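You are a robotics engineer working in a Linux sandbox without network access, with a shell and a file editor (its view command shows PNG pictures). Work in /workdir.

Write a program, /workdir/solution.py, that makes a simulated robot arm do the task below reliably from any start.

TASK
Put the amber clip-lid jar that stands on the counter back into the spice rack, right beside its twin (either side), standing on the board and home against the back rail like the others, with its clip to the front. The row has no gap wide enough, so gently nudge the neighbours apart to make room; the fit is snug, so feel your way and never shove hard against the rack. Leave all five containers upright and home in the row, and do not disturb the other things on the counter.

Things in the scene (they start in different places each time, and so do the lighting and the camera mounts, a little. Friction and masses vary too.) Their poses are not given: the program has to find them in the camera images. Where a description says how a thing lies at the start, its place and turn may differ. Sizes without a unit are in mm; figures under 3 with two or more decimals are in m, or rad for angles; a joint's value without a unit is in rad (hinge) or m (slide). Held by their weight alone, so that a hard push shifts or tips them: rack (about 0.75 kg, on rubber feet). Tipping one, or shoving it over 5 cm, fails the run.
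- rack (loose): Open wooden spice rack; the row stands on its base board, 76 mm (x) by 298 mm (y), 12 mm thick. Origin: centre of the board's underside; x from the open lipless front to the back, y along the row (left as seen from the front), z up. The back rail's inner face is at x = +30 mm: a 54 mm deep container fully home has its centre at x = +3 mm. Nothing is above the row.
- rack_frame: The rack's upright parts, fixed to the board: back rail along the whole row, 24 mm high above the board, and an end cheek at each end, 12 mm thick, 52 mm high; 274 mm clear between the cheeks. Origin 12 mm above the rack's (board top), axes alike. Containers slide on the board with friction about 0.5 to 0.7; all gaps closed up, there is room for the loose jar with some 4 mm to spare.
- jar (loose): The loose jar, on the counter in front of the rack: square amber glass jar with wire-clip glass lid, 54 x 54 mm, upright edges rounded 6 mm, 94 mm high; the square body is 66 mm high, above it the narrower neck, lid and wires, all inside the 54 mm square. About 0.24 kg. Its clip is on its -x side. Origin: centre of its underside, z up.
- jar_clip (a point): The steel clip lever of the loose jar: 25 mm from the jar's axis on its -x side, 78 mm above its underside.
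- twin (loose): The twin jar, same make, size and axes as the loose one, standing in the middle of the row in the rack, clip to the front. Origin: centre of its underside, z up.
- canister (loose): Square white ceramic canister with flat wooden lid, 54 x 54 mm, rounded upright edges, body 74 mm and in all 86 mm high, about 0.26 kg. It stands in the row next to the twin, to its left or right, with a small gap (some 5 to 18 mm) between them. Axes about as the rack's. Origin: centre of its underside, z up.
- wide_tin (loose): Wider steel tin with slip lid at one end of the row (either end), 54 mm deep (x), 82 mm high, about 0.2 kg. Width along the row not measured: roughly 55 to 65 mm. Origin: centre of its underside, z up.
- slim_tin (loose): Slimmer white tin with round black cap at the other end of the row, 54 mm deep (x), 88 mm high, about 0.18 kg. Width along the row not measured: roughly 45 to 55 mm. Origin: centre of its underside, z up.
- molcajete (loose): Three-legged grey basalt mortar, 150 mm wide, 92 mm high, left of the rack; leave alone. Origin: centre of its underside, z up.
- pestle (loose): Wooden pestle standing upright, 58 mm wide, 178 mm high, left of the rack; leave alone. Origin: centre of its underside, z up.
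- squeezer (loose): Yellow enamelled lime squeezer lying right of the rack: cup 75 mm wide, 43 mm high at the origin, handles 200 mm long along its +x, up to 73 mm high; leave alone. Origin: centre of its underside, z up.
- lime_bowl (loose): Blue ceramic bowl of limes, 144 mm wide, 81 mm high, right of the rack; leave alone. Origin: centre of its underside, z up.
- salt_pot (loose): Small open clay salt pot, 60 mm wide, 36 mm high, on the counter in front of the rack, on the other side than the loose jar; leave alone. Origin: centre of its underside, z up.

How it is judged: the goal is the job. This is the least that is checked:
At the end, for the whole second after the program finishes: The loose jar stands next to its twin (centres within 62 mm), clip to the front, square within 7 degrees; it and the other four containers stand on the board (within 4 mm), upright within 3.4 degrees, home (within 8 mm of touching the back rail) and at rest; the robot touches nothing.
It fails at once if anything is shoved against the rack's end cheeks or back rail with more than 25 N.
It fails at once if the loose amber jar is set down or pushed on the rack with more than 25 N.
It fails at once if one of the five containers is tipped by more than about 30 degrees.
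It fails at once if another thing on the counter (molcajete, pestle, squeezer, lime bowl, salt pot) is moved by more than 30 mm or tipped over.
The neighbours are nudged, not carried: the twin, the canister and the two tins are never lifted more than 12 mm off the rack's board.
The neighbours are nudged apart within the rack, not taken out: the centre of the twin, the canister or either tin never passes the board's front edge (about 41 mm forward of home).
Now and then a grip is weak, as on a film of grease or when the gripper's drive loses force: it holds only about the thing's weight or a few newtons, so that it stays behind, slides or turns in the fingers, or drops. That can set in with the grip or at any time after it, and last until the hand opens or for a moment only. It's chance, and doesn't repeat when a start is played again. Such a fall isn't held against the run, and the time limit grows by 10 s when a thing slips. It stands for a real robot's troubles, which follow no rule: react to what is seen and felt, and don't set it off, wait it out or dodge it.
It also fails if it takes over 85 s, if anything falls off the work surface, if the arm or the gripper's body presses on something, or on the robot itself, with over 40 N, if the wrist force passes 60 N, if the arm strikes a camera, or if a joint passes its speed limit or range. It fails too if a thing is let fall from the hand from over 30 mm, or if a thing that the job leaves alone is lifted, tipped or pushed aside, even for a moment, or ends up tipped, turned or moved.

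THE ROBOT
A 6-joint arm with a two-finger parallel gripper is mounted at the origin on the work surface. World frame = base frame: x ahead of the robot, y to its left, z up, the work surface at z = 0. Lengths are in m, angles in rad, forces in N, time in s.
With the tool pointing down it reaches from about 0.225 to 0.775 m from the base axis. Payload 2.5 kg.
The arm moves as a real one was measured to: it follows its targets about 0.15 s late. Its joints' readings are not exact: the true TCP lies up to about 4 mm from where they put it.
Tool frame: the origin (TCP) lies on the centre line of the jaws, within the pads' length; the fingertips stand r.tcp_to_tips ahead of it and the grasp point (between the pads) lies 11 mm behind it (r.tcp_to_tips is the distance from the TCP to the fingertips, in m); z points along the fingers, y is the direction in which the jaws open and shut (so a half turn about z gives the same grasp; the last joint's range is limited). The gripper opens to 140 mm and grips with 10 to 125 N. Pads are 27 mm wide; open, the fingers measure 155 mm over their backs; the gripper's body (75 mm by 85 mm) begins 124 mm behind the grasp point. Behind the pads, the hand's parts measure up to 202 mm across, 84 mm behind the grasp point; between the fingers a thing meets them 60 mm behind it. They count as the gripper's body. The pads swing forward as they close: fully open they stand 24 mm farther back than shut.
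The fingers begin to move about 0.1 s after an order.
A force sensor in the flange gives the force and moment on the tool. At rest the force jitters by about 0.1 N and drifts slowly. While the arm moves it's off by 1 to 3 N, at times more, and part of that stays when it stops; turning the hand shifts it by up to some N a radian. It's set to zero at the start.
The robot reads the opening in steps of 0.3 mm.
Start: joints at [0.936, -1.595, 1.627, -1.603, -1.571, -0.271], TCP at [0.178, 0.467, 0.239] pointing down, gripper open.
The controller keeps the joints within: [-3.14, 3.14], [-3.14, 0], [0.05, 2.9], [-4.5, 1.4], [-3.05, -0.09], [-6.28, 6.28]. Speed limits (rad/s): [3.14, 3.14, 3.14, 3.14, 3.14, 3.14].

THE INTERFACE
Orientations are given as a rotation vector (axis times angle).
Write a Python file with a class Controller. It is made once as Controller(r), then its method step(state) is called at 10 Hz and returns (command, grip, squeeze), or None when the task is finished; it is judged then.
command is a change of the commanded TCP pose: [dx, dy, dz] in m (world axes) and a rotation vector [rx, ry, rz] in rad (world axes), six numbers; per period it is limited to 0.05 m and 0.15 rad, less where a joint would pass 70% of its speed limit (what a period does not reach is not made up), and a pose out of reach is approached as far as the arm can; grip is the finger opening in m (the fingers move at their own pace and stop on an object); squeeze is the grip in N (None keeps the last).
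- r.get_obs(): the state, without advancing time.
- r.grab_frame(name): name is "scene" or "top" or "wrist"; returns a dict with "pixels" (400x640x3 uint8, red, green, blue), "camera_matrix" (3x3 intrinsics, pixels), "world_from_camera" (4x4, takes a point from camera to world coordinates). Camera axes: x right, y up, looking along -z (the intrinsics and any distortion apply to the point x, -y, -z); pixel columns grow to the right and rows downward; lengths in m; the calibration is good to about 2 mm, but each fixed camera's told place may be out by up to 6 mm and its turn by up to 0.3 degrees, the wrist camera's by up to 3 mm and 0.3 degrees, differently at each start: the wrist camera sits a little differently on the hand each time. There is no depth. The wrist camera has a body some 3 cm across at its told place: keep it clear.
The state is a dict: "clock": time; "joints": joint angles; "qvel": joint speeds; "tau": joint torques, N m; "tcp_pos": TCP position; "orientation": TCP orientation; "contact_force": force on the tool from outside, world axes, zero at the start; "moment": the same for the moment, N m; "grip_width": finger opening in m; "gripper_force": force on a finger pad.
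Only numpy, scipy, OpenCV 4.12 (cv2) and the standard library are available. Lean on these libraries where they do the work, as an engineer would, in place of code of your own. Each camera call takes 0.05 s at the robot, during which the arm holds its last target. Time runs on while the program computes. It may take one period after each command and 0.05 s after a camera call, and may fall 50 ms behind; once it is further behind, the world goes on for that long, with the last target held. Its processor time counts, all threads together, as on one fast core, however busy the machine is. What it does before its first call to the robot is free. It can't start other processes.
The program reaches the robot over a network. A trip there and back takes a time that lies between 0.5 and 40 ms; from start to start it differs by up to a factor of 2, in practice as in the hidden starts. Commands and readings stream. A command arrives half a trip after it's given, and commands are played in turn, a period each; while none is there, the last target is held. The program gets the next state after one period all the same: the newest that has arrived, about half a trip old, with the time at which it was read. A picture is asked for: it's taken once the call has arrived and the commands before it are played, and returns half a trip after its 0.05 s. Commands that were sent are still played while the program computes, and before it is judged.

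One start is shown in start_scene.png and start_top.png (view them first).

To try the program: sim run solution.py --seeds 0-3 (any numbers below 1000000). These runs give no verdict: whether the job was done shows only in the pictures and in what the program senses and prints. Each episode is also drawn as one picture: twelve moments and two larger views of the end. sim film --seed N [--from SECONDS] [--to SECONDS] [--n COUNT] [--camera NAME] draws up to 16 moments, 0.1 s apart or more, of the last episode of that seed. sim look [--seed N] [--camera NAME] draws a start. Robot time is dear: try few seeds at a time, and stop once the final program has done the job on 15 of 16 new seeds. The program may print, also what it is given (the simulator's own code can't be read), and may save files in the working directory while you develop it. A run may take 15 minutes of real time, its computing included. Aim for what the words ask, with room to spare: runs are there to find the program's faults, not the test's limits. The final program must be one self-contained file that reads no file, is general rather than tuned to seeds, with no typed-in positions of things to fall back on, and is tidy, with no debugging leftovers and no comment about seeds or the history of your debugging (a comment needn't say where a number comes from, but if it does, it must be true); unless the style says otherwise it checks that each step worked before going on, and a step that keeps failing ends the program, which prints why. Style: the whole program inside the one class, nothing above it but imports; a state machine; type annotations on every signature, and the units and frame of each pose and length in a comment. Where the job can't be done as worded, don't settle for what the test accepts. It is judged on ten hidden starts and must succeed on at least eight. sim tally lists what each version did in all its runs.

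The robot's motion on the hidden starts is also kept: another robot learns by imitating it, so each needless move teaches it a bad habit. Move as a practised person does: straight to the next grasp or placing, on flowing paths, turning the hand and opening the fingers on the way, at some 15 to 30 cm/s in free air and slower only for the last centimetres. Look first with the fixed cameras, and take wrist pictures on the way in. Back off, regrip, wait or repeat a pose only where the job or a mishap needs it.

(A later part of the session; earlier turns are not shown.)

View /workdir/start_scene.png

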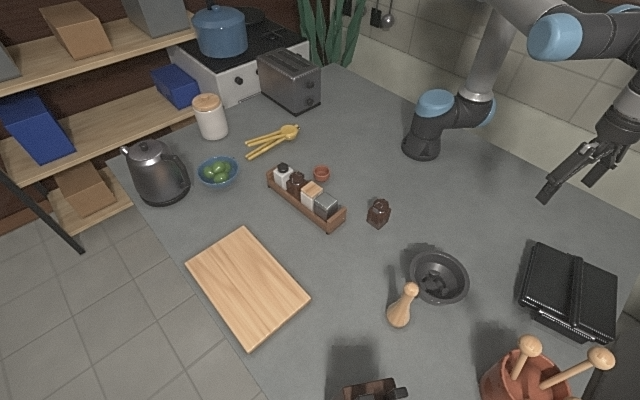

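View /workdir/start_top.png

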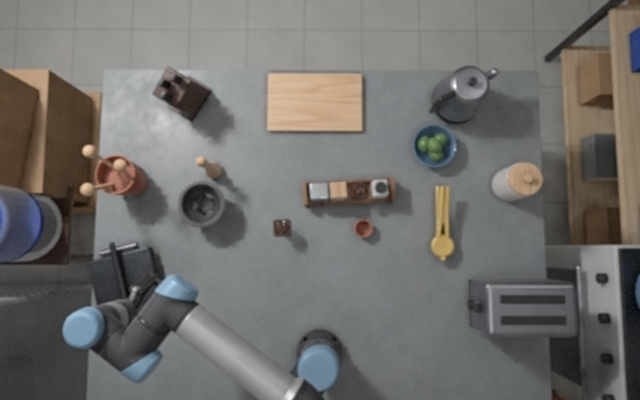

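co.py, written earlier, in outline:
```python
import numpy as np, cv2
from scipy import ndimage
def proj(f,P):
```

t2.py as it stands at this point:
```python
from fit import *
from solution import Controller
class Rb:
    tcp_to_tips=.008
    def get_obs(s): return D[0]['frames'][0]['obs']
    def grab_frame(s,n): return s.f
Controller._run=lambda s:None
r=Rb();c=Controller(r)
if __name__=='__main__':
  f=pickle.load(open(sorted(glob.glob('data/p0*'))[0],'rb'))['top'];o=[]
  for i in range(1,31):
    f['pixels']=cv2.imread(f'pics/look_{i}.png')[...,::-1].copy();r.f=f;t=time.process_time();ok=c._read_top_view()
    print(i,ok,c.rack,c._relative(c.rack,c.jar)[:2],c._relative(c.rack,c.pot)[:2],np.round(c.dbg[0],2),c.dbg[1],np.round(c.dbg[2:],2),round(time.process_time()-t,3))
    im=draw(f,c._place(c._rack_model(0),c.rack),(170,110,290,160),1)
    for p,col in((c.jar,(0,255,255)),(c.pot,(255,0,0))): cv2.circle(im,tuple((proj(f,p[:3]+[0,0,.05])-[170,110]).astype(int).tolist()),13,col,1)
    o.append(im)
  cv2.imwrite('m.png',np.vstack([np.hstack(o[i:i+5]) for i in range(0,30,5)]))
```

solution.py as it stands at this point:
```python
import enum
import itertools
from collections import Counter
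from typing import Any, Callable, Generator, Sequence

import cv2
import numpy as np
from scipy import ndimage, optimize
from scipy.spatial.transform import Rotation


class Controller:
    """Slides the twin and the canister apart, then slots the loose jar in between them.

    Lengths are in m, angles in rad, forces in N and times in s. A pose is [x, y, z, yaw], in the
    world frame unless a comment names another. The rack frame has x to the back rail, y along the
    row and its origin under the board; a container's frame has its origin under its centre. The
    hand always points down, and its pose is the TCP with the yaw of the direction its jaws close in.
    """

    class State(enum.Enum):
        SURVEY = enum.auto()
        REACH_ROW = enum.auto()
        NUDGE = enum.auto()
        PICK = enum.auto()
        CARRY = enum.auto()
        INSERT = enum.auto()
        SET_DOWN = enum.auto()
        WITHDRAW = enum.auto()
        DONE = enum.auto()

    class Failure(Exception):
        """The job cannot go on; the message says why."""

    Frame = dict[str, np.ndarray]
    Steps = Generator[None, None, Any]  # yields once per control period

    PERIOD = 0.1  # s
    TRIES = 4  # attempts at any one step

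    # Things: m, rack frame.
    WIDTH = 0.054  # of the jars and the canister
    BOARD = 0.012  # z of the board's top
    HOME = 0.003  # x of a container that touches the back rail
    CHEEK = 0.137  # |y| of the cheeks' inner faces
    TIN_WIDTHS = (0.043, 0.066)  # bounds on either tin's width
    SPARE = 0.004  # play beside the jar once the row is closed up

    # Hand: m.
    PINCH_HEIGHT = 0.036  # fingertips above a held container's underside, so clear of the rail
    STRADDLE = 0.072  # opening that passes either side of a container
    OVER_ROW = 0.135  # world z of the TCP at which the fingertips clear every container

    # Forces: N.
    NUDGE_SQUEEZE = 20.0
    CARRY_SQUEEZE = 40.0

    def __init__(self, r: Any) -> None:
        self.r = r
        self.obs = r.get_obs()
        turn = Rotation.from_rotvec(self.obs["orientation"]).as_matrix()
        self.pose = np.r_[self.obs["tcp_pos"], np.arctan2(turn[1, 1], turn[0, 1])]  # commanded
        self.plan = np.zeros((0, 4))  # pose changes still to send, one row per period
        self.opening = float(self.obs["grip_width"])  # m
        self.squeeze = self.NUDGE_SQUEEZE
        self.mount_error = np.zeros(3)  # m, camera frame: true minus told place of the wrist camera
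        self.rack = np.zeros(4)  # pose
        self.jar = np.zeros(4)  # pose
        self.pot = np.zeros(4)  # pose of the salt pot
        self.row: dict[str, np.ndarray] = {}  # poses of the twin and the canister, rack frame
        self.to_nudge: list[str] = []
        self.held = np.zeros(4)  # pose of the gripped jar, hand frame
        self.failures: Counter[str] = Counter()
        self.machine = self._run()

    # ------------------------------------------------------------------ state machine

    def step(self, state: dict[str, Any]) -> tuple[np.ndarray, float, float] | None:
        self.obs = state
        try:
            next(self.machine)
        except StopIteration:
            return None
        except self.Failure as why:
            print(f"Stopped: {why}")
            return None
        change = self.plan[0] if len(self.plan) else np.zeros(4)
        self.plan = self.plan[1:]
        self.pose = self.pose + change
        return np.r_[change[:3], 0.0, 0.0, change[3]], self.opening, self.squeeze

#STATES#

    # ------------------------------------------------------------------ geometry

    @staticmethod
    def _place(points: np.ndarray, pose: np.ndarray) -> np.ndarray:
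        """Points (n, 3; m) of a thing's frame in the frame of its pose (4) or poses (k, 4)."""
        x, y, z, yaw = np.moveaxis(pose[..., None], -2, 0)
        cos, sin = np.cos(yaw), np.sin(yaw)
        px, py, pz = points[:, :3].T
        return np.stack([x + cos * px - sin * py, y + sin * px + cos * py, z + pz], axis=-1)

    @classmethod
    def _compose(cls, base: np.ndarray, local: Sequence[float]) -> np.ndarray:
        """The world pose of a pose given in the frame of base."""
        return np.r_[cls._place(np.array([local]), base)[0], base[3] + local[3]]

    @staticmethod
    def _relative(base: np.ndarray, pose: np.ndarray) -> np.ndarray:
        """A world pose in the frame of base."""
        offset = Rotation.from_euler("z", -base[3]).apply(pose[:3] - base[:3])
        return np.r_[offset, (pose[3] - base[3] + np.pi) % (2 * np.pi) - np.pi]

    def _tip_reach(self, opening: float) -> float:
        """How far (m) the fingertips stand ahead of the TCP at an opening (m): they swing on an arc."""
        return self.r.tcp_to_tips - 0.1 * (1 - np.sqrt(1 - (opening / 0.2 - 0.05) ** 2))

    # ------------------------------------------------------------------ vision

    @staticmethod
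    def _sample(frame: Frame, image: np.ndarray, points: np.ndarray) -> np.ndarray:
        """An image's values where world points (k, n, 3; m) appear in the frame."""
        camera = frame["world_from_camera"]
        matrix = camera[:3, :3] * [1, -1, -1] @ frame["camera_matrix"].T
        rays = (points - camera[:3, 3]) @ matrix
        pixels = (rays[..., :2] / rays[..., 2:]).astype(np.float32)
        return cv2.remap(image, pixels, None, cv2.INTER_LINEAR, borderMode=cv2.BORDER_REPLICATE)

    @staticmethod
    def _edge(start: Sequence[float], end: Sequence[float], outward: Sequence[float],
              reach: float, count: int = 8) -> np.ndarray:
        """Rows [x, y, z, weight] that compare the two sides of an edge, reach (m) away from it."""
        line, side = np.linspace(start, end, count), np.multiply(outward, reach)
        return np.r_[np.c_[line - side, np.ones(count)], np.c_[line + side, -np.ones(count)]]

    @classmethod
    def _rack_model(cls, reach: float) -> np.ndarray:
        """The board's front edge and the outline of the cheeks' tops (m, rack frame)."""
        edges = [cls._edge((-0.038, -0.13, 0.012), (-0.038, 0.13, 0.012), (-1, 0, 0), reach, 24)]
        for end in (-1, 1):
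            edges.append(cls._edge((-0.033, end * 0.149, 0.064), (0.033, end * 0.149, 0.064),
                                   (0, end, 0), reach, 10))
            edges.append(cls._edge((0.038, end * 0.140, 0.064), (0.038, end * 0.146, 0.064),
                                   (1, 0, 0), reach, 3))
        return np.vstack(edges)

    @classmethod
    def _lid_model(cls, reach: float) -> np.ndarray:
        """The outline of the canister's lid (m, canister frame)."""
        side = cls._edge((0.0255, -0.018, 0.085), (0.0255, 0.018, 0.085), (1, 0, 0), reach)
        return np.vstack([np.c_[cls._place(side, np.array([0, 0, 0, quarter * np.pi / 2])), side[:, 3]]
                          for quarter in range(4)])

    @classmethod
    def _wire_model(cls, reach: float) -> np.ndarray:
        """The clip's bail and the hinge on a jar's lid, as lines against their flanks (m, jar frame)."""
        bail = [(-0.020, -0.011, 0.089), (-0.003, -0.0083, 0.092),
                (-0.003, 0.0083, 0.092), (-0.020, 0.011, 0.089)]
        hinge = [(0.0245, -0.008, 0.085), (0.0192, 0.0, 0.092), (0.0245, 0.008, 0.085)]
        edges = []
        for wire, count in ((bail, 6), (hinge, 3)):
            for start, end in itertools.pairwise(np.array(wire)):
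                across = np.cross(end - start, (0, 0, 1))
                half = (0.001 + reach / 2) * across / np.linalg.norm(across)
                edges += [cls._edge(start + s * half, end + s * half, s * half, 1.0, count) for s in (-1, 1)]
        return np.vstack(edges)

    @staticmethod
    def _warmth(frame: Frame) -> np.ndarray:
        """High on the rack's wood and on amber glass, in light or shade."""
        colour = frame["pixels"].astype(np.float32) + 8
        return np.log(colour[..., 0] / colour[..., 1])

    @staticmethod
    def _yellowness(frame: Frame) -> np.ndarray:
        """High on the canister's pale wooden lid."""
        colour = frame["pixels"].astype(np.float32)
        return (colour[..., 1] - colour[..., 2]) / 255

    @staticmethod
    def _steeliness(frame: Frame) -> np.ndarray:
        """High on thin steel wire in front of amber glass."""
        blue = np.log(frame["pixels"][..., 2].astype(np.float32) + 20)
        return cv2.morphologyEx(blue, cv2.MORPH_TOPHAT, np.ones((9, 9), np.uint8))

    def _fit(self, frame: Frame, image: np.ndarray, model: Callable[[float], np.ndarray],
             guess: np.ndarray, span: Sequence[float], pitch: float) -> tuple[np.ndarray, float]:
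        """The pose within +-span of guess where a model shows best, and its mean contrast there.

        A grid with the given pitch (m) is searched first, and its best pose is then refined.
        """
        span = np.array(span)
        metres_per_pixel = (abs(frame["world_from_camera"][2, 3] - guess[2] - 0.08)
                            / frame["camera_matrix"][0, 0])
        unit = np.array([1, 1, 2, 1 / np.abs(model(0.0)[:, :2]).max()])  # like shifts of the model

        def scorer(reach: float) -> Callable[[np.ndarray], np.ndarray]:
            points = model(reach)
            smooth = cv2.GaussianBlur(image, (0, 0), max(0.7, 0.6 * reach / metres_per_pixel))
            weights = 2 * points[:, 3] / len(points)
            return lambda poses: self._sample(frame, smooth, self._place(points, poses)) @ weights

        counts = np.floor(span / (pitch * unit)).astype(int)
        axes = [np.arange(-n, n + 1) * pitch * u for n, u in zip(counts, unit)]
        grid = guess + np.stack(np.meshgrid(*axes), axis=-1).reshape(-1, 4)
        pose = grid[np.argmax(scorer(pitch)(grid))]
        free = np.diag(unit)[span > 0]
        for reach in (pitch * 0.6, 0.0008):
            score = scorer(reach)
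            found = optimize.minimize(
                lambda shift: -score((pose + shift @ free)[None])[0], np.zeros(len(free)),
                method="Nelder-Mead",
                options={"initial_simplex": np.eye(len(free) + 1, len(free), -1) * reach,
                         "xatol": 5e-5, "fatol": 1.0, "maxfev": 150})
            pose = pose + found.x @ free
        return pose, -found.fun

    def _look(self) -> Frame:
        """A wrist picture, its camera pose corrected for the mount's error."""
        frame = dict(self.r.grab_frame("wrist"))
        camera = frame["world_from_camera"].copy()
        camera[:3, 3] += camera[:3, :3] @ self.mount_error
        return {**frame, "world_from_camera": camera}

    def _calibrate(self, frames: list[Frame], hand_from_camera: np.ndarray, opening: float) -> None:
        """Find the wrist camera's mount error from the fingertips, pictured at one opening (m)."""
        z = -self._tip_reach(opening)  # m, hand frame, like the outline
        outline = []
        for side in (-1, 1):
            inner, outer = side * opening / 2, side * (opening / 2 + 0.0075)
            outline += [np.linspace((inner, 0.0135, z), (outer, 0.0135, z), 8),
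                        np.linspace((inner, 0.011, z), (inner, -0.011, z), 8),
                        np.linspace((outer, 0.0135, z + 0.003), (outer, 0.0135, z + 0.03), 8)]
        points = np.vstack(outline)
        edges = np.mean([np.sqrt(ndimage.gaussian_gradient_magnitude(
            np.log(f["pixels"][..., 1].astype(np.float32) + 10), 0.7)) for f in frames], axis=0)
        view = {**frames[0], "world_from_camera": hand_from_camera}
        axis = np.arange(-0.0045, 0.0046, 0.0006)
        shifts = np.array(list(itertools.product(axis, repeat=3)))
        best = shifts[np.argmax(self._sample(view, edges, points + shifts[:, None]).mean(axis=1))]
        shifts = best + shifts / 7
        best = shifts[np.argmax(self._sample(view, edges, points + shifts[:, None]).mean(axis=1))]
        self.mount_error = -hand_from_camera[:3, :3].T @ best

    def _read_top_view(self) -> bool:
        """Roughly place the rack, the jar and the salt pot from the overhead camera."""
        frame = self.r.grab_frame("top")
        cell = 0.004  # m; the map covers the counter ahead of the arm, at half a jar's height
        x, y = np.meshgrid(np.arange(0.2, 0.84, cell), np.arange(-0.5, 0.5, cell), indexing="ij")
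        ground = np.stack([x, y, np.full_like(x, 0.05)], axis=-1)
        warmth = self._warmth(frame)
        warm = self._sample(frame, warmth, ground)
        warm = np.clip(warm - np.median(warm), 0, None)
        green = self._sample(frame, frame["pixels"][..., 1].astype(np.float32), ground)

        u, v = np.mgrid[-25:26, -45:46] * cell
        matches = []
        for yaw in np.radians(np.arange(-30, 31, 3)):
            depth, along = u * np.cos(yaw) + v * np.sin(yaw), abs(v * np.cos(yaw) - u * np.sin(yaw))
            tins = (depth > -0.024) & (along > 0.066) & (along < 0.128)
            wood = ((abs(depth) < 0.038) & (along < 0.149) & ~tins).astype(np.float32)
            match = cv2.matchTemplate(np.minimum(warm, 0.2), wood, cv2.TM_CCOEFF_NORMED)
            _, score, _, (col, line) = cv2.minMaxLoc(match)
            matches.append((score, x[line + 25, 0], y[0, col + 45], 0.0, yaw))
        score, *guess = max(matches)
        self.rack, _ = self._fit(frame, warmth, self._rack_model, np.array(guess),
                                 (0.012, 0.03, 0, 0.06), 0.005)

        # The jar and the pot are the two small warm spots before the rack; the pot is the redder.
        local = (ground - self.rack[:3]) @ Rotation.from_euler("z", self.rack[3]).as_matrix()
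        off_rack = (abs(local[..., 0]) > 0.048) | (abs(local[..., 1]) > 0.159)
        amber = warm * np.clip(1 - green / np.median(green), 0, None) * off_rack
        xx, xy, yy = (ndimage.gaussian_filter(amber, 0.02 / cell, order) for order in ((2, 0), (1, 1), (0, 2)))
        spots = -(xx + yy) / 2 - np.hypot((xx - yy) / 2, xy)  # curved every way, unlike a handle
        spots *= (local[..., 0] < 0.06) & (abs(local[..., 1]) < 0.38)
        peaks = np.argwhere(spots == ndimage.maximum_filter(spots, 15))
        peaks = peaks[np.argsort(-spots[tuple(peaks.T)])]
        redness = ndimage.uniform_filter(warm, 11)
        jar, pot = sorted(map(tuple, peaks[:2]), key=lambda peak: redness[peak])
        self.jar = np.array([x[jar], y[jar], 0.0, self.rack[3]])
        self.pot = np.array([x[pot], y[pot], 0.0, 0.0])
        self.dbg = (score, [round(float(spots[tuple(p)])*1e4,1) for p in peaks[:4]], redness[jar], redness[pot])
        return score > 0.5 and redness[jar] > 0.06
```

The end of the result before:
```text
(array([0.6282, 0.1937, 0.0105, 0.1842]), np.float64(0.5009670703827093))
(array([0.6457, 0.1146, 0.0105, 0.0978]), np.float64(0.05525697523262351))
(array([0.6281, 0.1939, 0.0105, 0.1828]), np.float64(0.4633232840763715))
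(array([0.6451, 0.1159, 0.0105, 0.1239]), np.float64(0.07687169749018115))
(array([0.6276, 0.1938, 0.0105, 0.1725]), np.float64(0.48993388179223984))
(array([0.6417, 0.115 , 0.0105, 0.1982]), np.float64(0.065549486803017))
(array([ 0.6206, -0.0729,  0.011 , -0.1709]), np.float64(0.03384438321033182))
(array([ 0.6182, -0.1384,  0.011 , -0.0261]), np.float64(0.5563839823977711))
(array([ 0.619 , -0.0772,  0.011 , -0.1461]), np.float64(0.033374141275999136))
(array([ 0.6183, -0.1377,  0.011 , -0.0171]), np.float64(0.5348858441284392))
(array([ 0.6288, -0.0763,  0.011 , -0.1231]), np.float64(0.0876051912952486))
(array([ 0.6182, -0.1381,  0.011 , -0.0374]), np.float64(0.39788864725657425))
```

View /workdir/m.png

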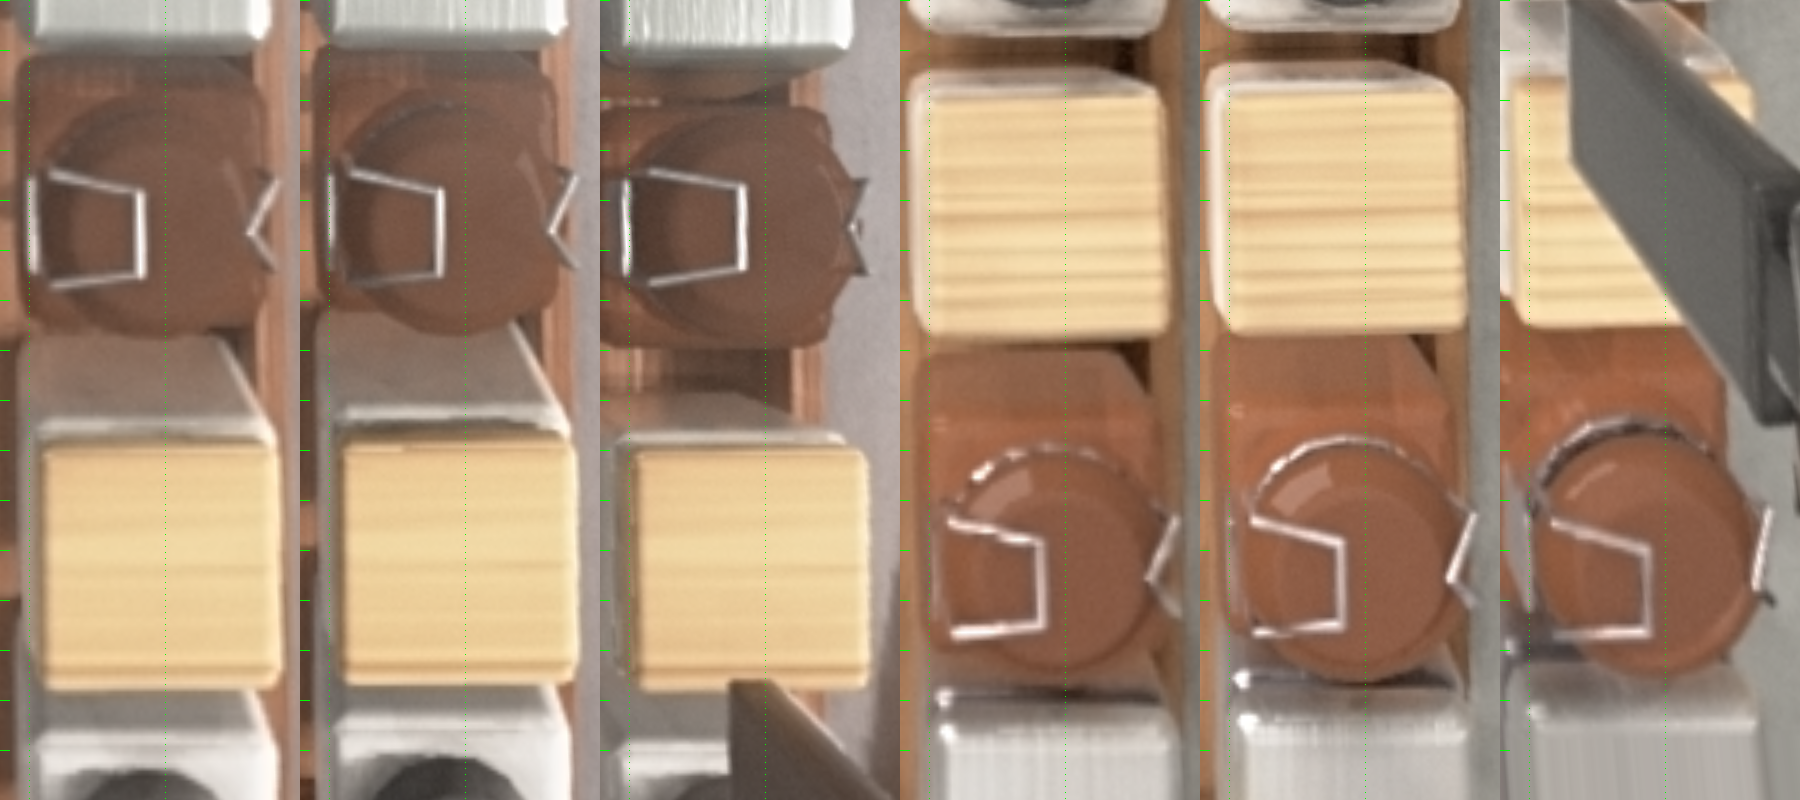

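```bash
cd /workdir; cat > states.txt <<'E'
    def _run(self) -> Steps:
        """Run each state's handler; a handler returns the state that follows."""
        handlers = {
            self.State.SURVEY: self._survey, self.State.REACH_ROW: self._reach_row,
            self.State.NUDGE: self._nudge, self.State.PICK: self._pick,
            self.State.CARRY: self._carry, self.State.INSERT: self._insert,
            self.State.SET_DOWN: self._set_down, self.State.WITHDRAW: self._withdraw,
        }
        state = self.State.SURVEY
        while state is not self.State.DONE:
            print(f"{self.obs['clock']:5.1f} s  {state.name}")
            state = yield from handlers[state]()
        print("The jar stands home beside its twin.")

    def _note_failure(self, why: str) -> None:
        """Report a step that failed, and end the job once it keeps failing."""
        print(f"{self.obs['clock']:5.1f} s  {why}")
        self.failures[why] += 1
        if self.failures[why] >= self.TRIES:
            raise self.Failure(f"{why} ({self.TRIES} times)")

    def _survey(self) -> Steps:
        """Find the rack and the jar overhead and fly there, calibrating the wrist camera on the way."""
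        frames = [self._look()]
        self.hand_from_camera = np.linalg.inv(self._matrix(self.pose)) @ frames[0]["world_from_camera"]
        while not self._read_top_view():
            self._note_failure("the overhead camera shows no rack and jar")
            yield
        self._go(self._compose(self.rack, (0, 0, self.LOOKOUT, 0)), self.FAST)
        for _ in range(3):
            yield from self._wait(4)
            frames.append(self._look())
        yield
        self._calibrate(frames, self.opening)
        return self.State.REACH_ROW

    def _reach_row(self) -> Steps:
        """Measure the row on the way in and come down astride the first neighbour."""
        yield from self._follow(until=4)
        while not (yield from self._read_row()):
            self._note_failure("the wrist camera does not show the rack, the twin and the canister")
            self._go(self._compose(self.rack, (0, 0, self.LOOKOUT, 0)), self.SLOW)
            yield from self._follow()
        jar_side = self._relative(self.rack, self.jar)[1]  # finish on the way to the jar
        self.to_nudge = sorted(self.row, key=lambda name: self.row[name][1] * jar_side)
        self.opening = self.STRADDLE
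        above = self._astride(self.to_nudge[0])
        above[2] = self.OVER_ROW + 0.025
        self._go(above, self.SLOW, at_once=True)
        return self.State.NUDGE

    def _nudge(self) -> Steps:
        """Pinch a neighbour low down and slide it, with the tin beyond it, until the cheek is felt."""
        name, other = self.to_nudge[0], next(key for key in self.row if key != self.to_nudge[0])
        side = np.sign(self.row[name][1] - self.row[other][1])
        self._go(self._astride(name), self.SLOW)
        yield from self._follow()
        if not (yield from self._close(self.NUDGE_SQUEEZE)):
            self._note_failure(f"the fingers did not close on the {name}")
            return (yield from self._start_over())

        # The stop (m from the rack's middle) depends on the width of the tin beyond.
        nearest, farthest = (self.CHEEK - tin - self.WIDTH / 2 for tin in self.TIN_WIDTHS[::-1])
        if len(self.to_nudge) == 1:
            nearest = 2 * self.WIDTH + self.SPARE - 0.003 - abs(self.row[other][1])
        start = side * self._relative(self.rack, self.pose)[1]
        felt = yield from self._feel(self._in_world((0, side, 0)), nearest - start,
                                     farthest + 0.003 - start, self.STOP_FORCE)
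        self.opening = self.STRADDLE
        yield from self._wait(2)

        hand = self._relative(self.rack, self.pose)
        found = self._find(name, self._look(), np.array([hand[0], hand[1], self.BOARD, 0]), 0.04)
        if found is None:
            self._note_failure(f"lost sight of the {name}")
            return (yield from self._start_over())
        self.row[name] = found
        if not felt or found[0] < self.HOME - 0.005 or abs(found[3]) > 0.08:
            self._note_failure(f"the {name} slipped instead of closing up")
            return self.State.NUDGE
        self.to_nudge.pop(0)
        if self.to_nudge:
            return self.State.NUDGE
        if self._play() < 0.001:
            self._note_failure("the gap is still too narrow")
            self.to_nudge = [other, name]
            return self.State.NUDGE
        return self.State.PICK

    def _pick(self) -> Steps:
        """Rise, find the jar's clip on the way over, and grip the jar across its front and back."""
        self._rise()
        hand, jar = (self._relative(self.rack, pose) for pose in (self._destination(), self.jar))
        if jar[1] < hand[1] - 0.06:  # line up early, so that the jar shows between the fingers
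            self._go(self._compose(self.rack, (jar[0], (hand[1] + jar[1]) / 2, self.OVER_JAR, 0)), self.FAST)
        self._go(np.r_[self.jar[:2], self.OVER_JAR, self.pose[3]], self.FAST)
        while not (self._jar_in_view() and (yield from self._read_jar())):
            if not len(self.plan):
                self._note_failure("the wrist camera does not show the jar upright")
                self._go(np.r_[self.jar[:2], self.LOOKOUT, self.pose[3]], self.SLOW)
                yield from self._follow(until=1)
            yield
        grasp = self.jar + [0, 0, self._grip_height(), 0]
        self._go(np.r_[grasp[:2], self.jar[2] + 0.14, grasp[3]], self.SLOW, at_once=True)
        self._go(grasp, self.SLOW)
        yield from self._follow()
        if (yield from self._close(self.CARRY_SQUEEZE)):
            held = self._read_held()
            if held is not None:
                self.held = held
                return self.State.INSERT if self._in_gap(self.jar) else self.State.CARRY
        self._note_failure("the fingers did not close squarely on the jar")
        self.opening = self.STRADDLE
        yield from self._wait(3)
        return self.State.PICK

    def _carry(self) -> Steps:
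        """Skim the jar round the rack to the mouth of the gap, so low that a slip cannot topple it."""
        x, y, _, yaw = self._relative(self.rack, self.jar)
        path = [(x, y)]  # m, rack frame
        if x > self.LANE and abs(y) > self.CHEEK:
            path.append((self.LANE - 0.005, y))
        if abs(y) > self.CHEEK:
            share = 0.11 / abs(y)
            path.append((min(self.LANE, self.MOUTH + share * (x - self.MOUTH)), share * y))
        path.append((self.MOUTH, self._gap_centre()))
        legs = list(itertools.pairwise(path))
        track = np.vstack([np.linspace(*leg, 30) for leg in legs])
        pot = self._relative(self.rack, self.pot)[:2]
        height = self.OVER_POT if np.linalg.norm(track - pot, axis=1).min() < self.POT_BERTH else self.SKIM

        self._go(self._holding((x, y, height, yaw)), self.SLOW)
        for index, point in enumerate(path[1:], 1):
            turned = 0.0 if index == len(legs) or abs(point[1]) < self.CHEEK else yaw / 2
            self._go(self._holding((*point, height, turned)), self.CARRY_SPEED)
        while len(self.plan):
            yield from self._follow(until=max(0, len(self.plan) - 4))
            jar = self._relative(self.rack, self._compose(self._hand(), self.held))
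            if np.linalg.norm(jar[:2] - pot) > self.POT_BERTH:
                self.jar[:2] = self._compose(self.rack, jar)[:2]  # last free spot on the counter
            if not self._still_held():
                self._note_failure("the jar slipped in the fingers")
                return self.State.SET_DOWN
        return self.State.INSERT

    def _insert(self) -> Steps:
        """Slide the jar into the gap, yielding to what it touches, until the rail and board are felt."""
        tare = self._force()
        floor = self.BOARD + 0.003  # m, rack frame: z of the jar's underside on the way in
        while True:
            x, _, z, _ = self._relative(self.rack, self._compose(self.pose, self.held))
            back, sideways, up = self._in_rack(self._force() - tare)
            if -back > self.STOP_FORCE or x > self.HOME + 0.004:
                break
            if up > self.TOUCH_FORCE:
                floor = z + 0.002
            entering = abs(x - (self.HOME - self.WIDTH + 0.004)) < 0.008
            speed = self.FEEL if x > self.HOME - 0.003 else self.SLIDE / 2 if entering else self.SLIDE
            advance = min(speed * self.PERIOD, max(self.HOME - 0.003 - x, self.FEEL * self.PERIOD))
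            sink = np.clip(z - floor, -0.002, 0.007) if x > -0.027 or z < floor else 0.0
            if z - floor > 0.003 and x > -0.012:
                advance = 0.0
            give = 0.0004 * np.sign(sideways) * (abs(sideways) > self.TOUCH_FORCE)
            self.plan = np.r_[self._in_world((advance, give, -sink)), 0][None]
            yield
        yield from self._halt(self._in_world((1, 0, 0)))

        x = self._relative(self.rack, self._compose(self.pose, self.held))[0]
        if x < self.HOME - 0.005:
            self._note_failure("the jar met something on its way into the gap")
            self._go(self._holding((self.MOUTH, self._gap_centre(), z, 0)), self.SLIDE)
            yield from self._follow()
            self.to_nudge = list(self.row)
            return self.State.SET_DOWN
        yield from self._feel(np.array([0, 0, -1.0]), 0.0, z - self.BOARD + 0.004, self.TOUCH_FORCE)
        self.jar = self._compose(self.rack, (self.HOME, self._gap_centre(), self.BOARD, 0))
        return self.State.WITHDRAW

    def _set_down(self) -> Steps:
        """After a mishap, stand the jar on the last free spot of the counter and let go of it."""
        self.plan = self.plan[:0]
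        if self._has_width():
            spot = self._relative(self.rack, self.jar)
            hand = self._relative(self.rack, self._compose(self.pose, self.held))
            self._go(self._holding((*spot[:2], *hand[2:])), self.SLOW)
            yield from self._follow()
            yield from self._feel(np.array([0, 0, -1.0]), 0.0, hand[2] + 0.004, self.TOUCH_FORCE, 0.02)
        self.opening = self.STRADDLE
        yield from self._wait(3)
        return (yield from self._start_over()) if self.to_nudge else self.State.PICK

    def _withdraw(self) -> Steps:
        """Let go, rise, and check from above that the jar and its neighbours are home."""
        self.opening = self.STRADDLE
        yield from self._wait(2)
        self._go(np.r_[self.pose[:2], self.OVER_JAR, self.pose[3]], self.SLOW)
        yield from self._follow()
        frame = self._look()
        expected = {**self.row, "jar": self._relative(self.rack, self.jar)}
        for name, guess in expected.items():
            found = self._find(name, frame, guess, 0.012)
            if found is None or found[0] < self.HOME - 0.005 or abs(found[3]) > 0.08:
                self._note_failure(f"the {name} is not seen square and home")
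                return self.State.PICK
        return self.State.DONE

    def _start_over(self) -> Steps:
        """Let go and rise for a fresh look at the row."""
        self.opening = self.STRADDLE
        yield from self._wait(2)
        self._rise()
        self._go(self._compose(self.rack, (0, 0, self.LOOKOUT, 0)), self.FAST)
        yield from self._follow()
        return self.State.REACH_ROW

    # ------------------------------------------------------------------ motion

    def _destination(self) -> np.ndarray:
        """The hand's pose once the plan has been sent."""
        return self.pose + self.plan.sum(axis=0)

    def _go(self, goal: np.ndarray, speed: float, at_once: bool = False) -> None:
        """Plan a move to a pose at a speed (m/s), blended into the end of the plan or laid over it."""
        change = goal - self._destination()
        seconds = max(np.linalg.norm(change[:3]) / speed, abs(change[3]) / self.TURN_RATE)
        profile = np.convolve(np.ones(max(1, round(seconds / self.PERIOD))), self.EASE)
        first = 0 if at_once else max(0, len(self.plan) - len(self.EASE) + 1)
        self.plan = np.pad(self.plan, ((0, max(0, first + len(profile) - len(self.plan))), (0, 0)))
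        self.plan[first:first + len(profile)] += np.outer(profile / profile.sum(), change)

    def _rise(self) -> None:
        """Plan a move straight up until the fingers are clear of every container."""
        self._go(np.r_[self.pose[:2], max(self.pose[2], self.OVER_ROW), self.pose[3]], self.CARRY_SPEED)

    def _follow(self, until: int = 0) -> Steps:
        """Send the plan until only so many periods of it are left."""
        while len(self.plan) > until:
            yield

    @staticmethod
    def _wait(periods: int) -> Steps:
        for _ in range(periods):
            yield

    def _feel(self, direction: np.ndarray, free: float, limit: float, force: float,
              speed: float = FEEL) -> Steps:
        """Move along a world direction until a force resists; returns whether one did.

        The first `free` m are covered briskly, the rest up to `limit` m at `speed` m/s.
        """
        tare, gone = self._force(), 0.0
        while gone < limit:
            stride = np.clip((free - gone) / 2, speed * self.PERIOD, self.SLIDE * self.PERIOD)
            gone += stride
            self.plan = np.r_[direction * stride, 0][None]
            yield
            if (tare - self._force()) @ direction > force:
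                yield from self._halt(direction)
                return True
        return False

    def _halt(self, direction: np.ndarray) -> Steps:
        """Take back what the command leads the arm by along a world direction, easing the contact."""
        lead = (self.pose[:3] - self.obs["tcp_pos"]) @ direction
        self.plan = np.r_[-(lead + 0.0003) * direction, 0][None]
        yield

    def _close(self, squeeze: float) -> Steps:
        """Close the fingers with a force; returns whether they stopped at a container's width."""
        yield
        self.opening, self.squeeze = self.WIDTH - 0.012, squeeze
        yield from self._wait(4)
        return self._has_width()

    # ------------------------------------------------------------------ what is known

    def _force(self) -> np.ndarray:
        """The force on the tool, world axes."""
        return np.array(self.obs["contact_force"])

    def _hand(self) -> np.ndarray:
        """The hand's pose as the arm reports it."""
        turn = Rotation.from_rotvec(self.obs["orientation"]).as_matrix()
        return np.r_[self.obs["tcp_pos"], np.arctan2(turn[1, 1], turn[0, 1])]

    def _has_width(self) -> bool:
        return abs(self.obs["grip_width"] - self.WIDTH) < 0.003

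    def _still_held(self) -> bool:
        """Whether the jar is felt between the fingers and seen where it was gripped."""
        held = self._read_held() if self._has_width() else None
        return held is not None and abs(held[1] - self.held[1]) < 0.0012

    def _grip_height(self) -> float:
        """Height (m) of the TCP above the underside of a container that is gripped."""
        return self.PINCH_HEIGHT + self._tip_reach(self.WIDTH)

    def _astride(self, name: str) -> np.ndarray:
        """The hand's pose for pinching a neighbour, just short of the rail."""
        return self._compose(self.rack, (self.HOME - 0.0015, self.row[name][1],
                                         self.BOARD + self._grip_height(), 0))

    def _holding(self, jar: Sequence[float]) -> np.ndarray:
        """The hand's pose that puts the gripped jar at a pose given in the rack frame."""
        return self._compose(self._compose(self.rack, jar), -self.held)

    def _play(self) -> float:
        """By how much (m) the gap is wider than the jar."""
        return abs(self.row["twin"][1] - self.row["canister"][1]) - 2 * self.WIDTH

    def _gap_centre(self) -> float:
        """The middle of the gap: y (m), rack frame."""
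        return (self.row["twin"][1] + self.row["canister"][1]) / 2

    def _in_gap(self, jar: np.ndarray) -> bool:
        """Whether a jar at this pose stands on the board, between the neighbours."""
        x, y, _, _ = self._relative(self.rack, jar)
        return x > -0.04 and abs(y - self._gap_centre()) < 0.01

    def _jar_in_view(self) -> bool:
        """Whether the wrist camera should see the jar's lid, between or beyond the fingers."""
        x, y, z, _ = self._relative(self._hand(), self.jar)  # m, hand frame
        between, beyond = abs(x - 0.012) < 0.025 and -0.08 < y < 0.11, abs(x) < 0.13 and 0.05 < y < 0.11
        return z < -0.135 and (between or beyond)
E
cat > vis.txt <<'E'

    def _read_row(self) -> Steps:
        """Measure the rack, the twin and the canister in a wrist picture; returns whether all showed."""
        frame = self._look()
        yield
        rack, contrast = self._fit(frame, self._warmth(frame), self._rack_model, self.rack,
                                   (0.02, 0.028, 0.004, 0.03), 0.004)
        if contrast < 0.025:
            return False
        yield
        home = np.array([self.HOME - 0.002, 0, self.BOARD, 0])
        if not self.row:  # the overhead camera errs alike for the rack and what stands near it
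            self.jar, self.pot = (self._compose(rack, self._relative(self.rack, pose))
                                  for pose in (self.jar, self.pot))
        self.rack = rack
        row = {name: self._find(name, frame, home, 0.075) for name in ("twin", "canister")}
        if any(pose is None for pose in row.values()):
            return False
        self.row = row
        return True

    def _find(self, name: str, frame: Frame, guess: np.ndarray, span: float) -> np.ndarray | None:
        """A container's pose, within span (m) along the row of a guess; both in the rack frame."""
        guess, spans = self._compose(self.rack, guess), (0.006, span, 0, 0.07)
        if name == "canister":
            pose, contrast = self._fit(frame, self._yellowness(frame), self._lid_model, guess, spans, 0.003)
            seen = contrast > 0.015
        else:
            pose, contrast = self._fit(frame, self._steeliness(frame), self._wire_model, guess, spans, 0.002)
            seen = contrast > self.WIRE_CONTRAST
        return self._relative(self.rack, pose) if seen else None

    def _read_jar(self) -> Steps:
        """Measure the loose jar and its clip in a wrist picture; returns whether they showed."""
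        frame = self._look()
        yield
        guess = self.jar
        if not self._in_gap(guess):
            guess, _ = self._fit(frame, self._warmth(frame), self._blob_model, guess, (0.035, 0.035, 0, 0), 0.005)
        pose, contrast = self._fit(frame, self._steeliness(frame), self._wire_model, guess,
                                   (0.008, 0.008, 0, np.pi), 0.002)
        if contrast < self.WIRE_CONTRAST:
            return False
        self.jar = self._compose(self.rack, self._relative(self.rack, pose))
        return True

    def _read_held(self) -> np.ndarray | None:
        """The pose of the jar between the fingers (hand frame), or None if it does not show there."""
        frame = self._look(self.hand_from_camera)
        pose, contrast = self._fit(frame, self._steeliness(frame), self._wire_model,
                                   np.array([0, 0, -self._grip_height(), 0]), (0.002, 0.008, 0, 0.01), 0.002)
        return pose * [0, 1, 1, 0] if contrast > self.WIRE_CONTRAST else None
E
python3 - <<'E'
s=open('solution.py').read()
def rep(a,b):
    global s
    assert s.count(a)==1,a
    s=s.replace(a,b)
rep("#STATES#\n",open('states.txt').read())
s+=open('vis.txt').read()
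rep('''    OVER_ROW = 0.135  # world z of the TCP at which the fingertips clear every container
''','''    OVER_ROW = 0.135  # z of the TCP at which the fingertips clear every container
    OVER_JAR = 0.165  # z of the TCP for picturing a jar
    LOOKOUT = 0.20  # z of the TCP for picturing the whole rack

    # The carried jar: m, rack frame.
    SKIM = 0.019  # z of its underside, just above the board's level
    OVER_POT = 0.046  # z of its underside where it must cross the salt pot
    POT_BERTH = 0.078  # distance from the pot's centre at which it passes clear
    LANE = -0.09  # x at which it passes a cheek
    MOUTH = -0.072  # x at which it is lined up with the gap

    # Speeds: m/s, rad/s.
    FAST, CARRY_SPEED, SLOW, SLIDE, FEEL = 0.28, 0.2, 0.15, 0.05, 0.007
    TURN_RATE = 1.3
    EASE = (1, 2, 3, 2, 1)  # smoothing, over periods, of a move's start and end

    WIRE_CONTRAST = 0.14  # least contrast of a jar's wires that counts as seen
''')
rep('''    CARRY_SQUEEZE = 40.0
''','''    CARRY_SQUEEZE = 40.0
    STOP_FORCE = 6.5  # clear of sliding friction: a cheek or the rail has been reached
    TOUCH_FORCE = 3.5
''')
rep('''        turn = Rotation.from_rotvec(self.obs["orientation"]).as_matrix()
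        self.pose = np.r_[self.obs["tcp_pos"], np.arctan2(turn[1, 1], turn[0, 1])]  # commanded
''','''        self.pose = self._hand()  # as commanded so far
''')
rep('''        self.mount_error = np''','''        self.hand_from_camera = np.eye(4)  # as told
        self.mount_error = np''')
rep('''    def _tip_reach(''','''    @staticmethod
    def _matrix(pose: np.ndarray) -> np.ndarray:
        """A pose as a 4x4 transform."""
        matrix = np.eye(4)
        matrix[:3, :3], matrix[:3, 3] = Rotation.from_euler("z", pose[3]).as_matrix(), pose[:3]
        return matrix

    def _in_world(self, vector: Sequence[float]) -> np.ndarray:
        """A vector along the rack's axes, in world axes."""
        return self._matrix(self.rack)[:3, :3] @ vector

    def _in_rack(self, vector: np.ndarray) -> np.ndarray:
        """A vector along the world's axes, in rack axes."""
        return vector @ self._matrix(self.rack)[:3, :3]

    def _tip_reach(''')
rep("(0.0255, -0.018, 0.085), (0.0255, 0.018, 0.085)","(0.024, -0.018, 0.086), (0.024, 0.018, 0.086)")
rep('''    @classmethod
    def _wire_model''','''    @classmethod
    def _blob_model(cls, reach: float) -> np.ndarray:
        """A jar's round lid against the counter about it, whatever its turn (m, jar frame)."""
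        spokes = np.c_[np.cos(np.arange(24) * np.pi / 12), np.sin(np.arange(24) * np.pi / 12)]
        return np.vstack([np.c_[spokes * radius, np.full(24, 0.06), np.full(24, weight)]
                          for radius, weight in ((0.022, 1), (0.028, 1), (0.034, -1), (0.040, -1))])

    @classmethod
    def _wire_model''')
rep('''        return cv2.morphologyEx(blue, cv2.MORPH_TOPHAT, np.ones((9, 9), np.uint8))''','''        return np.minimum(cv2.morphologyEx(blue, cv2.MORPH_TOPHAT, np.ones((9, 9), np.uint8)), 0.4)''')
rep('''        grid = guess + np.stack(np.meshgrid(*axes), axis=-1).reshape(-1, 4)
''','''        grid = np.stack(np.meshgrid(*axes), axis=-1).reshape(-1, 4)
        grid = np.c_[self._place(grid, guess), guess[3] + grid[:, 3]]
''')
rep('''    def _look(self) -> Frame:
        """A wrist picture, its camera pose corrected for the mount's error."""
        frame = dict(self.r.grab_frame("wrist"))
        camera = frame["world_from_camera"].copy()
''','''    def _look(self, camera: np.ndarray | None = None) -> Frame:
        """A wrist picture with the camera's pose (4x4; as told, or as given) corrected for its mount."""
        frame = self.r.grab_frame("wrist")
        camera = np.array(frame["world_from_camera"] if camera is None else camera)
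''')
rep("frames: list[Frame], hand_from_camera: np.ndarray, opening","frames: list[Frame], opening")
rep('"world_from_camera": hand_from_camera}','"world_from_camera": self.hand_from_camera}')
rep("-hand_from_camera[:3, :3].T","-self.hand_from_camera[:3, :3].T")
rep("        self.dbg = (score, [round(float(spots[tuple(p)])*1e4,1) for p in peaks[:4]], redness[jar], redness[pot])\n","")
open('solution.py','w').write(s)
E
cat > hook.txt <<'E'


import pickle, time
_Base = Controller
class Controller(_Base):
    def __init__(s, r):
        s.L = {'log': [], 'fits': [], 'frames': []}; s.fn = 'data/r_%d.pkl' % time.time_ns(); print(s.fn)
        class W:
            tcp_to_tips = r.tcp_to_tips
            def get_obs(_): return r.get_obs()
            def grab_frame(_, n):
                f = r.grab_frame(n); s.L['frames'].append((s.obs['clock'], n, f)); return f
        super().__init__(W())
    def _fit(s, frame, image, model, guess, span, pitch):
        p, c = super()._fit(frame, image, model, guess, span, pitch)
        s.L['fits'].append(dict(t=s.obs['clock'], frame=frame, model=model.__name__, guess=guess.copy(), span=span, pitch=pitch, pose=p, c=c, rack=s.rack.copy()))
        return p, c
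    def step(s, st):
        try: o = super().step(st)
        except Exception:
            pickle.dump(s.L, open(s.fn, 'wb')); raise
        s.L['log'].append(dict(st, cmd=s.pose.copy(), open=s.opening, rack=s.rack.copy()))
        if o is None:
            s.L.update(mount=s.mount_error, row=s.row, held=s.held, pot=s.pot)
            print('mount', (s.mount_error*1e3).round(1), 'play', s.row and round(s._play()*1e3, 1), 'held', (s.held*1e3).round(1))
            pickle.dump(s.L, open(s.fn, 'wb'))
        return o
E
cat > go.sh <<'E'
cat solution.py hook.txt > dev.py; sim run dev.py --seeds $1
E
cat > an.py <<'E'
import pickle,glob,sys,numpy as np,cv2
from solution import Controller as C
from co import proj
np.set_printoptions(precision=1,suppress=True,linewidth=170,floatmode='fixed')
fn=sorted(glob.glob('data/r_*'))[int(sys.argv[1])] if len(sys.argv[1])<5 else glob.glob('data/r_*'+sys.argv[1]+'*')[0]
L=pickle.load(open(fn,'rb'));rk=L['log'][-1]['rack'];Rm=C._matrix(rk)[:3,:3]
if len(sys.argv)>2:
  for l in L['log']:
    if float(sys.argv[2])<=l['clock']<=float(sys.argv[3]):
        print('%.2f'%l['clock'],C._relative(rk,l['cmd'])*1e3,C._relative(rk,np.r_[l['tcp_pos'],0])[:3]*1e3,'F',l['contact_force']@Rm,'w %.1f %.1f'%(l['grip_width']*1e3,l['gripper_force']))
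o=[]
for f in L['fits']:
    hand=abs(f['frame']['world_from_camera'][0,3])<.1
    print('%.2f'%f['t'],f['model'],'H' if hand else ' ',(f['pose'] if hand or f['model']=='_rack_model' else C._relative(rk,f['pose']))*1e3,'%.3f'%f['c'])
    m=getattr(C,f['model'])(-.001999 if 'wire' in f['model'] else 0);u=proj(f['frame'],C._place(m,f['pose']))
    c=(u.max(0)+u.min(0))/2;h=max(np.ptp(u,axis=0))*.5+25;k=150/h
    im=cv2.warpAffine(f['frame']['pixels'][...,::-1],np.array([[k,0,150-k*c[0]],[0,k,150-k*c[1]]]),(300,300),flags=cv2.INTER_CUBIC)
    for p in (u-c)*k+150: cv2.circle(im,(round(p[0]),round(p[1])),1,(0,255,0),-1)
    cv2.putText(im,'%.1f %.2f'%(f['t'],f['c']),(3,15),0,.5,(0,255,255));o.append(im)
o+=[o[0]*0]*(-len(o)%6)
cv2.imwrite('m.png',np.vstack([np.hstack(o[i:i+6]) for i in range(0,len(o),6)]))
E
cat > t3.py <<'E'
from t2 import *
for d in D:
    F=d['frames'];r.f=d['top'];c.row={};c._read_top_view()
    ob=F[4]['obs'];c.obs=ob;c.hand_from_camera=np.linalg.inv(c._matrix(c._hand()))@F[4]['world_from_camera']
    c._calibrate(F[1:4],.085);print(c.mount_error)
    for k in(3,4,5):
        r.f=F[k];print(list(c._read_row()),c.rack*1e3,{k:v*1e3 for k,v in c.row.items()})
    j=c.jar.copy();print(j)
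    for k in(1,2,6,7,8):
        r.f=F[k];f=c._look();t=time.process_time()
        g,s=c._fit(f,c._warmth(f),c._blob_model,j,(.035,.035,0,0),.005)
        w,s3=c._fit(f,c._steeliness(f),c._wire_model,g,(.008,.008,0,np.pi),.002);print('jar',k,g[:2]*1e3,round(s,3),w*1e3,round(s3,3),time.process_time()-t)
E
OMP_NUM_THREADS=1 python3 t3.py
```

```text
[ 0.0027  0.0014 -0.0012]
[None, None] [633.1185 159.9014  -0.8123 170.8412] {'twin': array([ 0.6769, 34.2928, 12.    ,  3.3218]), 'canister': array([  2.0866, -33.8359,  12.    ,  15.7573])}
[None, None] [633.815  159.7514  -1.4582 172.8879] {'twin': array([ 0.3951, 34.4056, 12.    ,  6.7763]), 'canister': array([  2.4276, -34.1506,  12.    ,   2.3244])}
[None, None] [633.6016 159.77    -1.7836 173.0401] {'twin': array([ 0.5165, 34.6503, 12.    ,  7.5316]), 'canister': array([  1.754 , -34.0728,  12.    ,   1.2795])}
[ 0.5282 -0.0124 -0.0008  0.1708]
jar 1 [502.3307  28.6016] 0.05 [ 502.8864   24.5052   -0.8123 1500.5004] 0.027 0.27463214700000016
jar 2 [520.0909  16.8346] 0.061 [ 525.7459   29.9699   -0.8123 -610.381 ] 0.036 0.1722187380000002
jar 6 [562.598    6.0004] 0.052 [  554.3878     5.0271    -0.8123 -1089.3385] 0.05 0.19004938000000005
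jar 7 [519.7206 -23.9534] 0.156 [520.6623 -23.0381  -0.8123 493.6397] 0.278 0.13696595999999994
jar 8 [520.4653 -24.5834] 0.158 [520.5395 -22.6149  -0.8123 495.3002] 0.278 0.16066787000000016
[-0.0002  0.0008 -0.003 ]
[None, None] [ 619.3686 -103.3559    0.1632  -47.6327] {'twin': array([  0.7158, -34.2958,  12.    ,  39.0513]), 'canister': array([-0.9621, 37.9383, 12.    , 14.7235])}
[None, None] [ 619.7889 -103.6997   -1.1711  -53.7916] {'twin': array([  0.698 , -34.8853,  12.    ,  21.0095]), 'canister': array([-0.8591, 36.7227, 12.    , 20.7792])}
[None, None] [ 619.6343 -102.1938    0.5608  -51.4208] {'twin': array([  0.3704, -35.0174,  12.    ,  25.419 ]), 'canister': array([-0.8203, 36.5227, 12.    , 22.435 ])}
[ 0.4632  0.1128  0.0002 -0.0476]
jar 1 [454.9519 116.0324] 0.261 [453.9912 114.6491   0.1632 899.6684] 0.233 0.13948348
jar 2 [455.5572 114.0749] 0.263 [453.9079 114.1527   0.1632 909.3638] 0.265 0.13617691899999995
jar 6 [454.5237 115.0834] 0.198 [454.3582 114.3074   0.1632 874.5873] 0.271 0.13188680100000028
jar 7 [453.5928 116.6876] 0.284 [453.6829 114.8281   0.1632 905.9399] 0.259 0.13649471899999988
jar 8 [454.2622 115.8199] 0.284 [453.668  115.2521   0.1632 899.6857] 0.26 0.13846671000000033
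```

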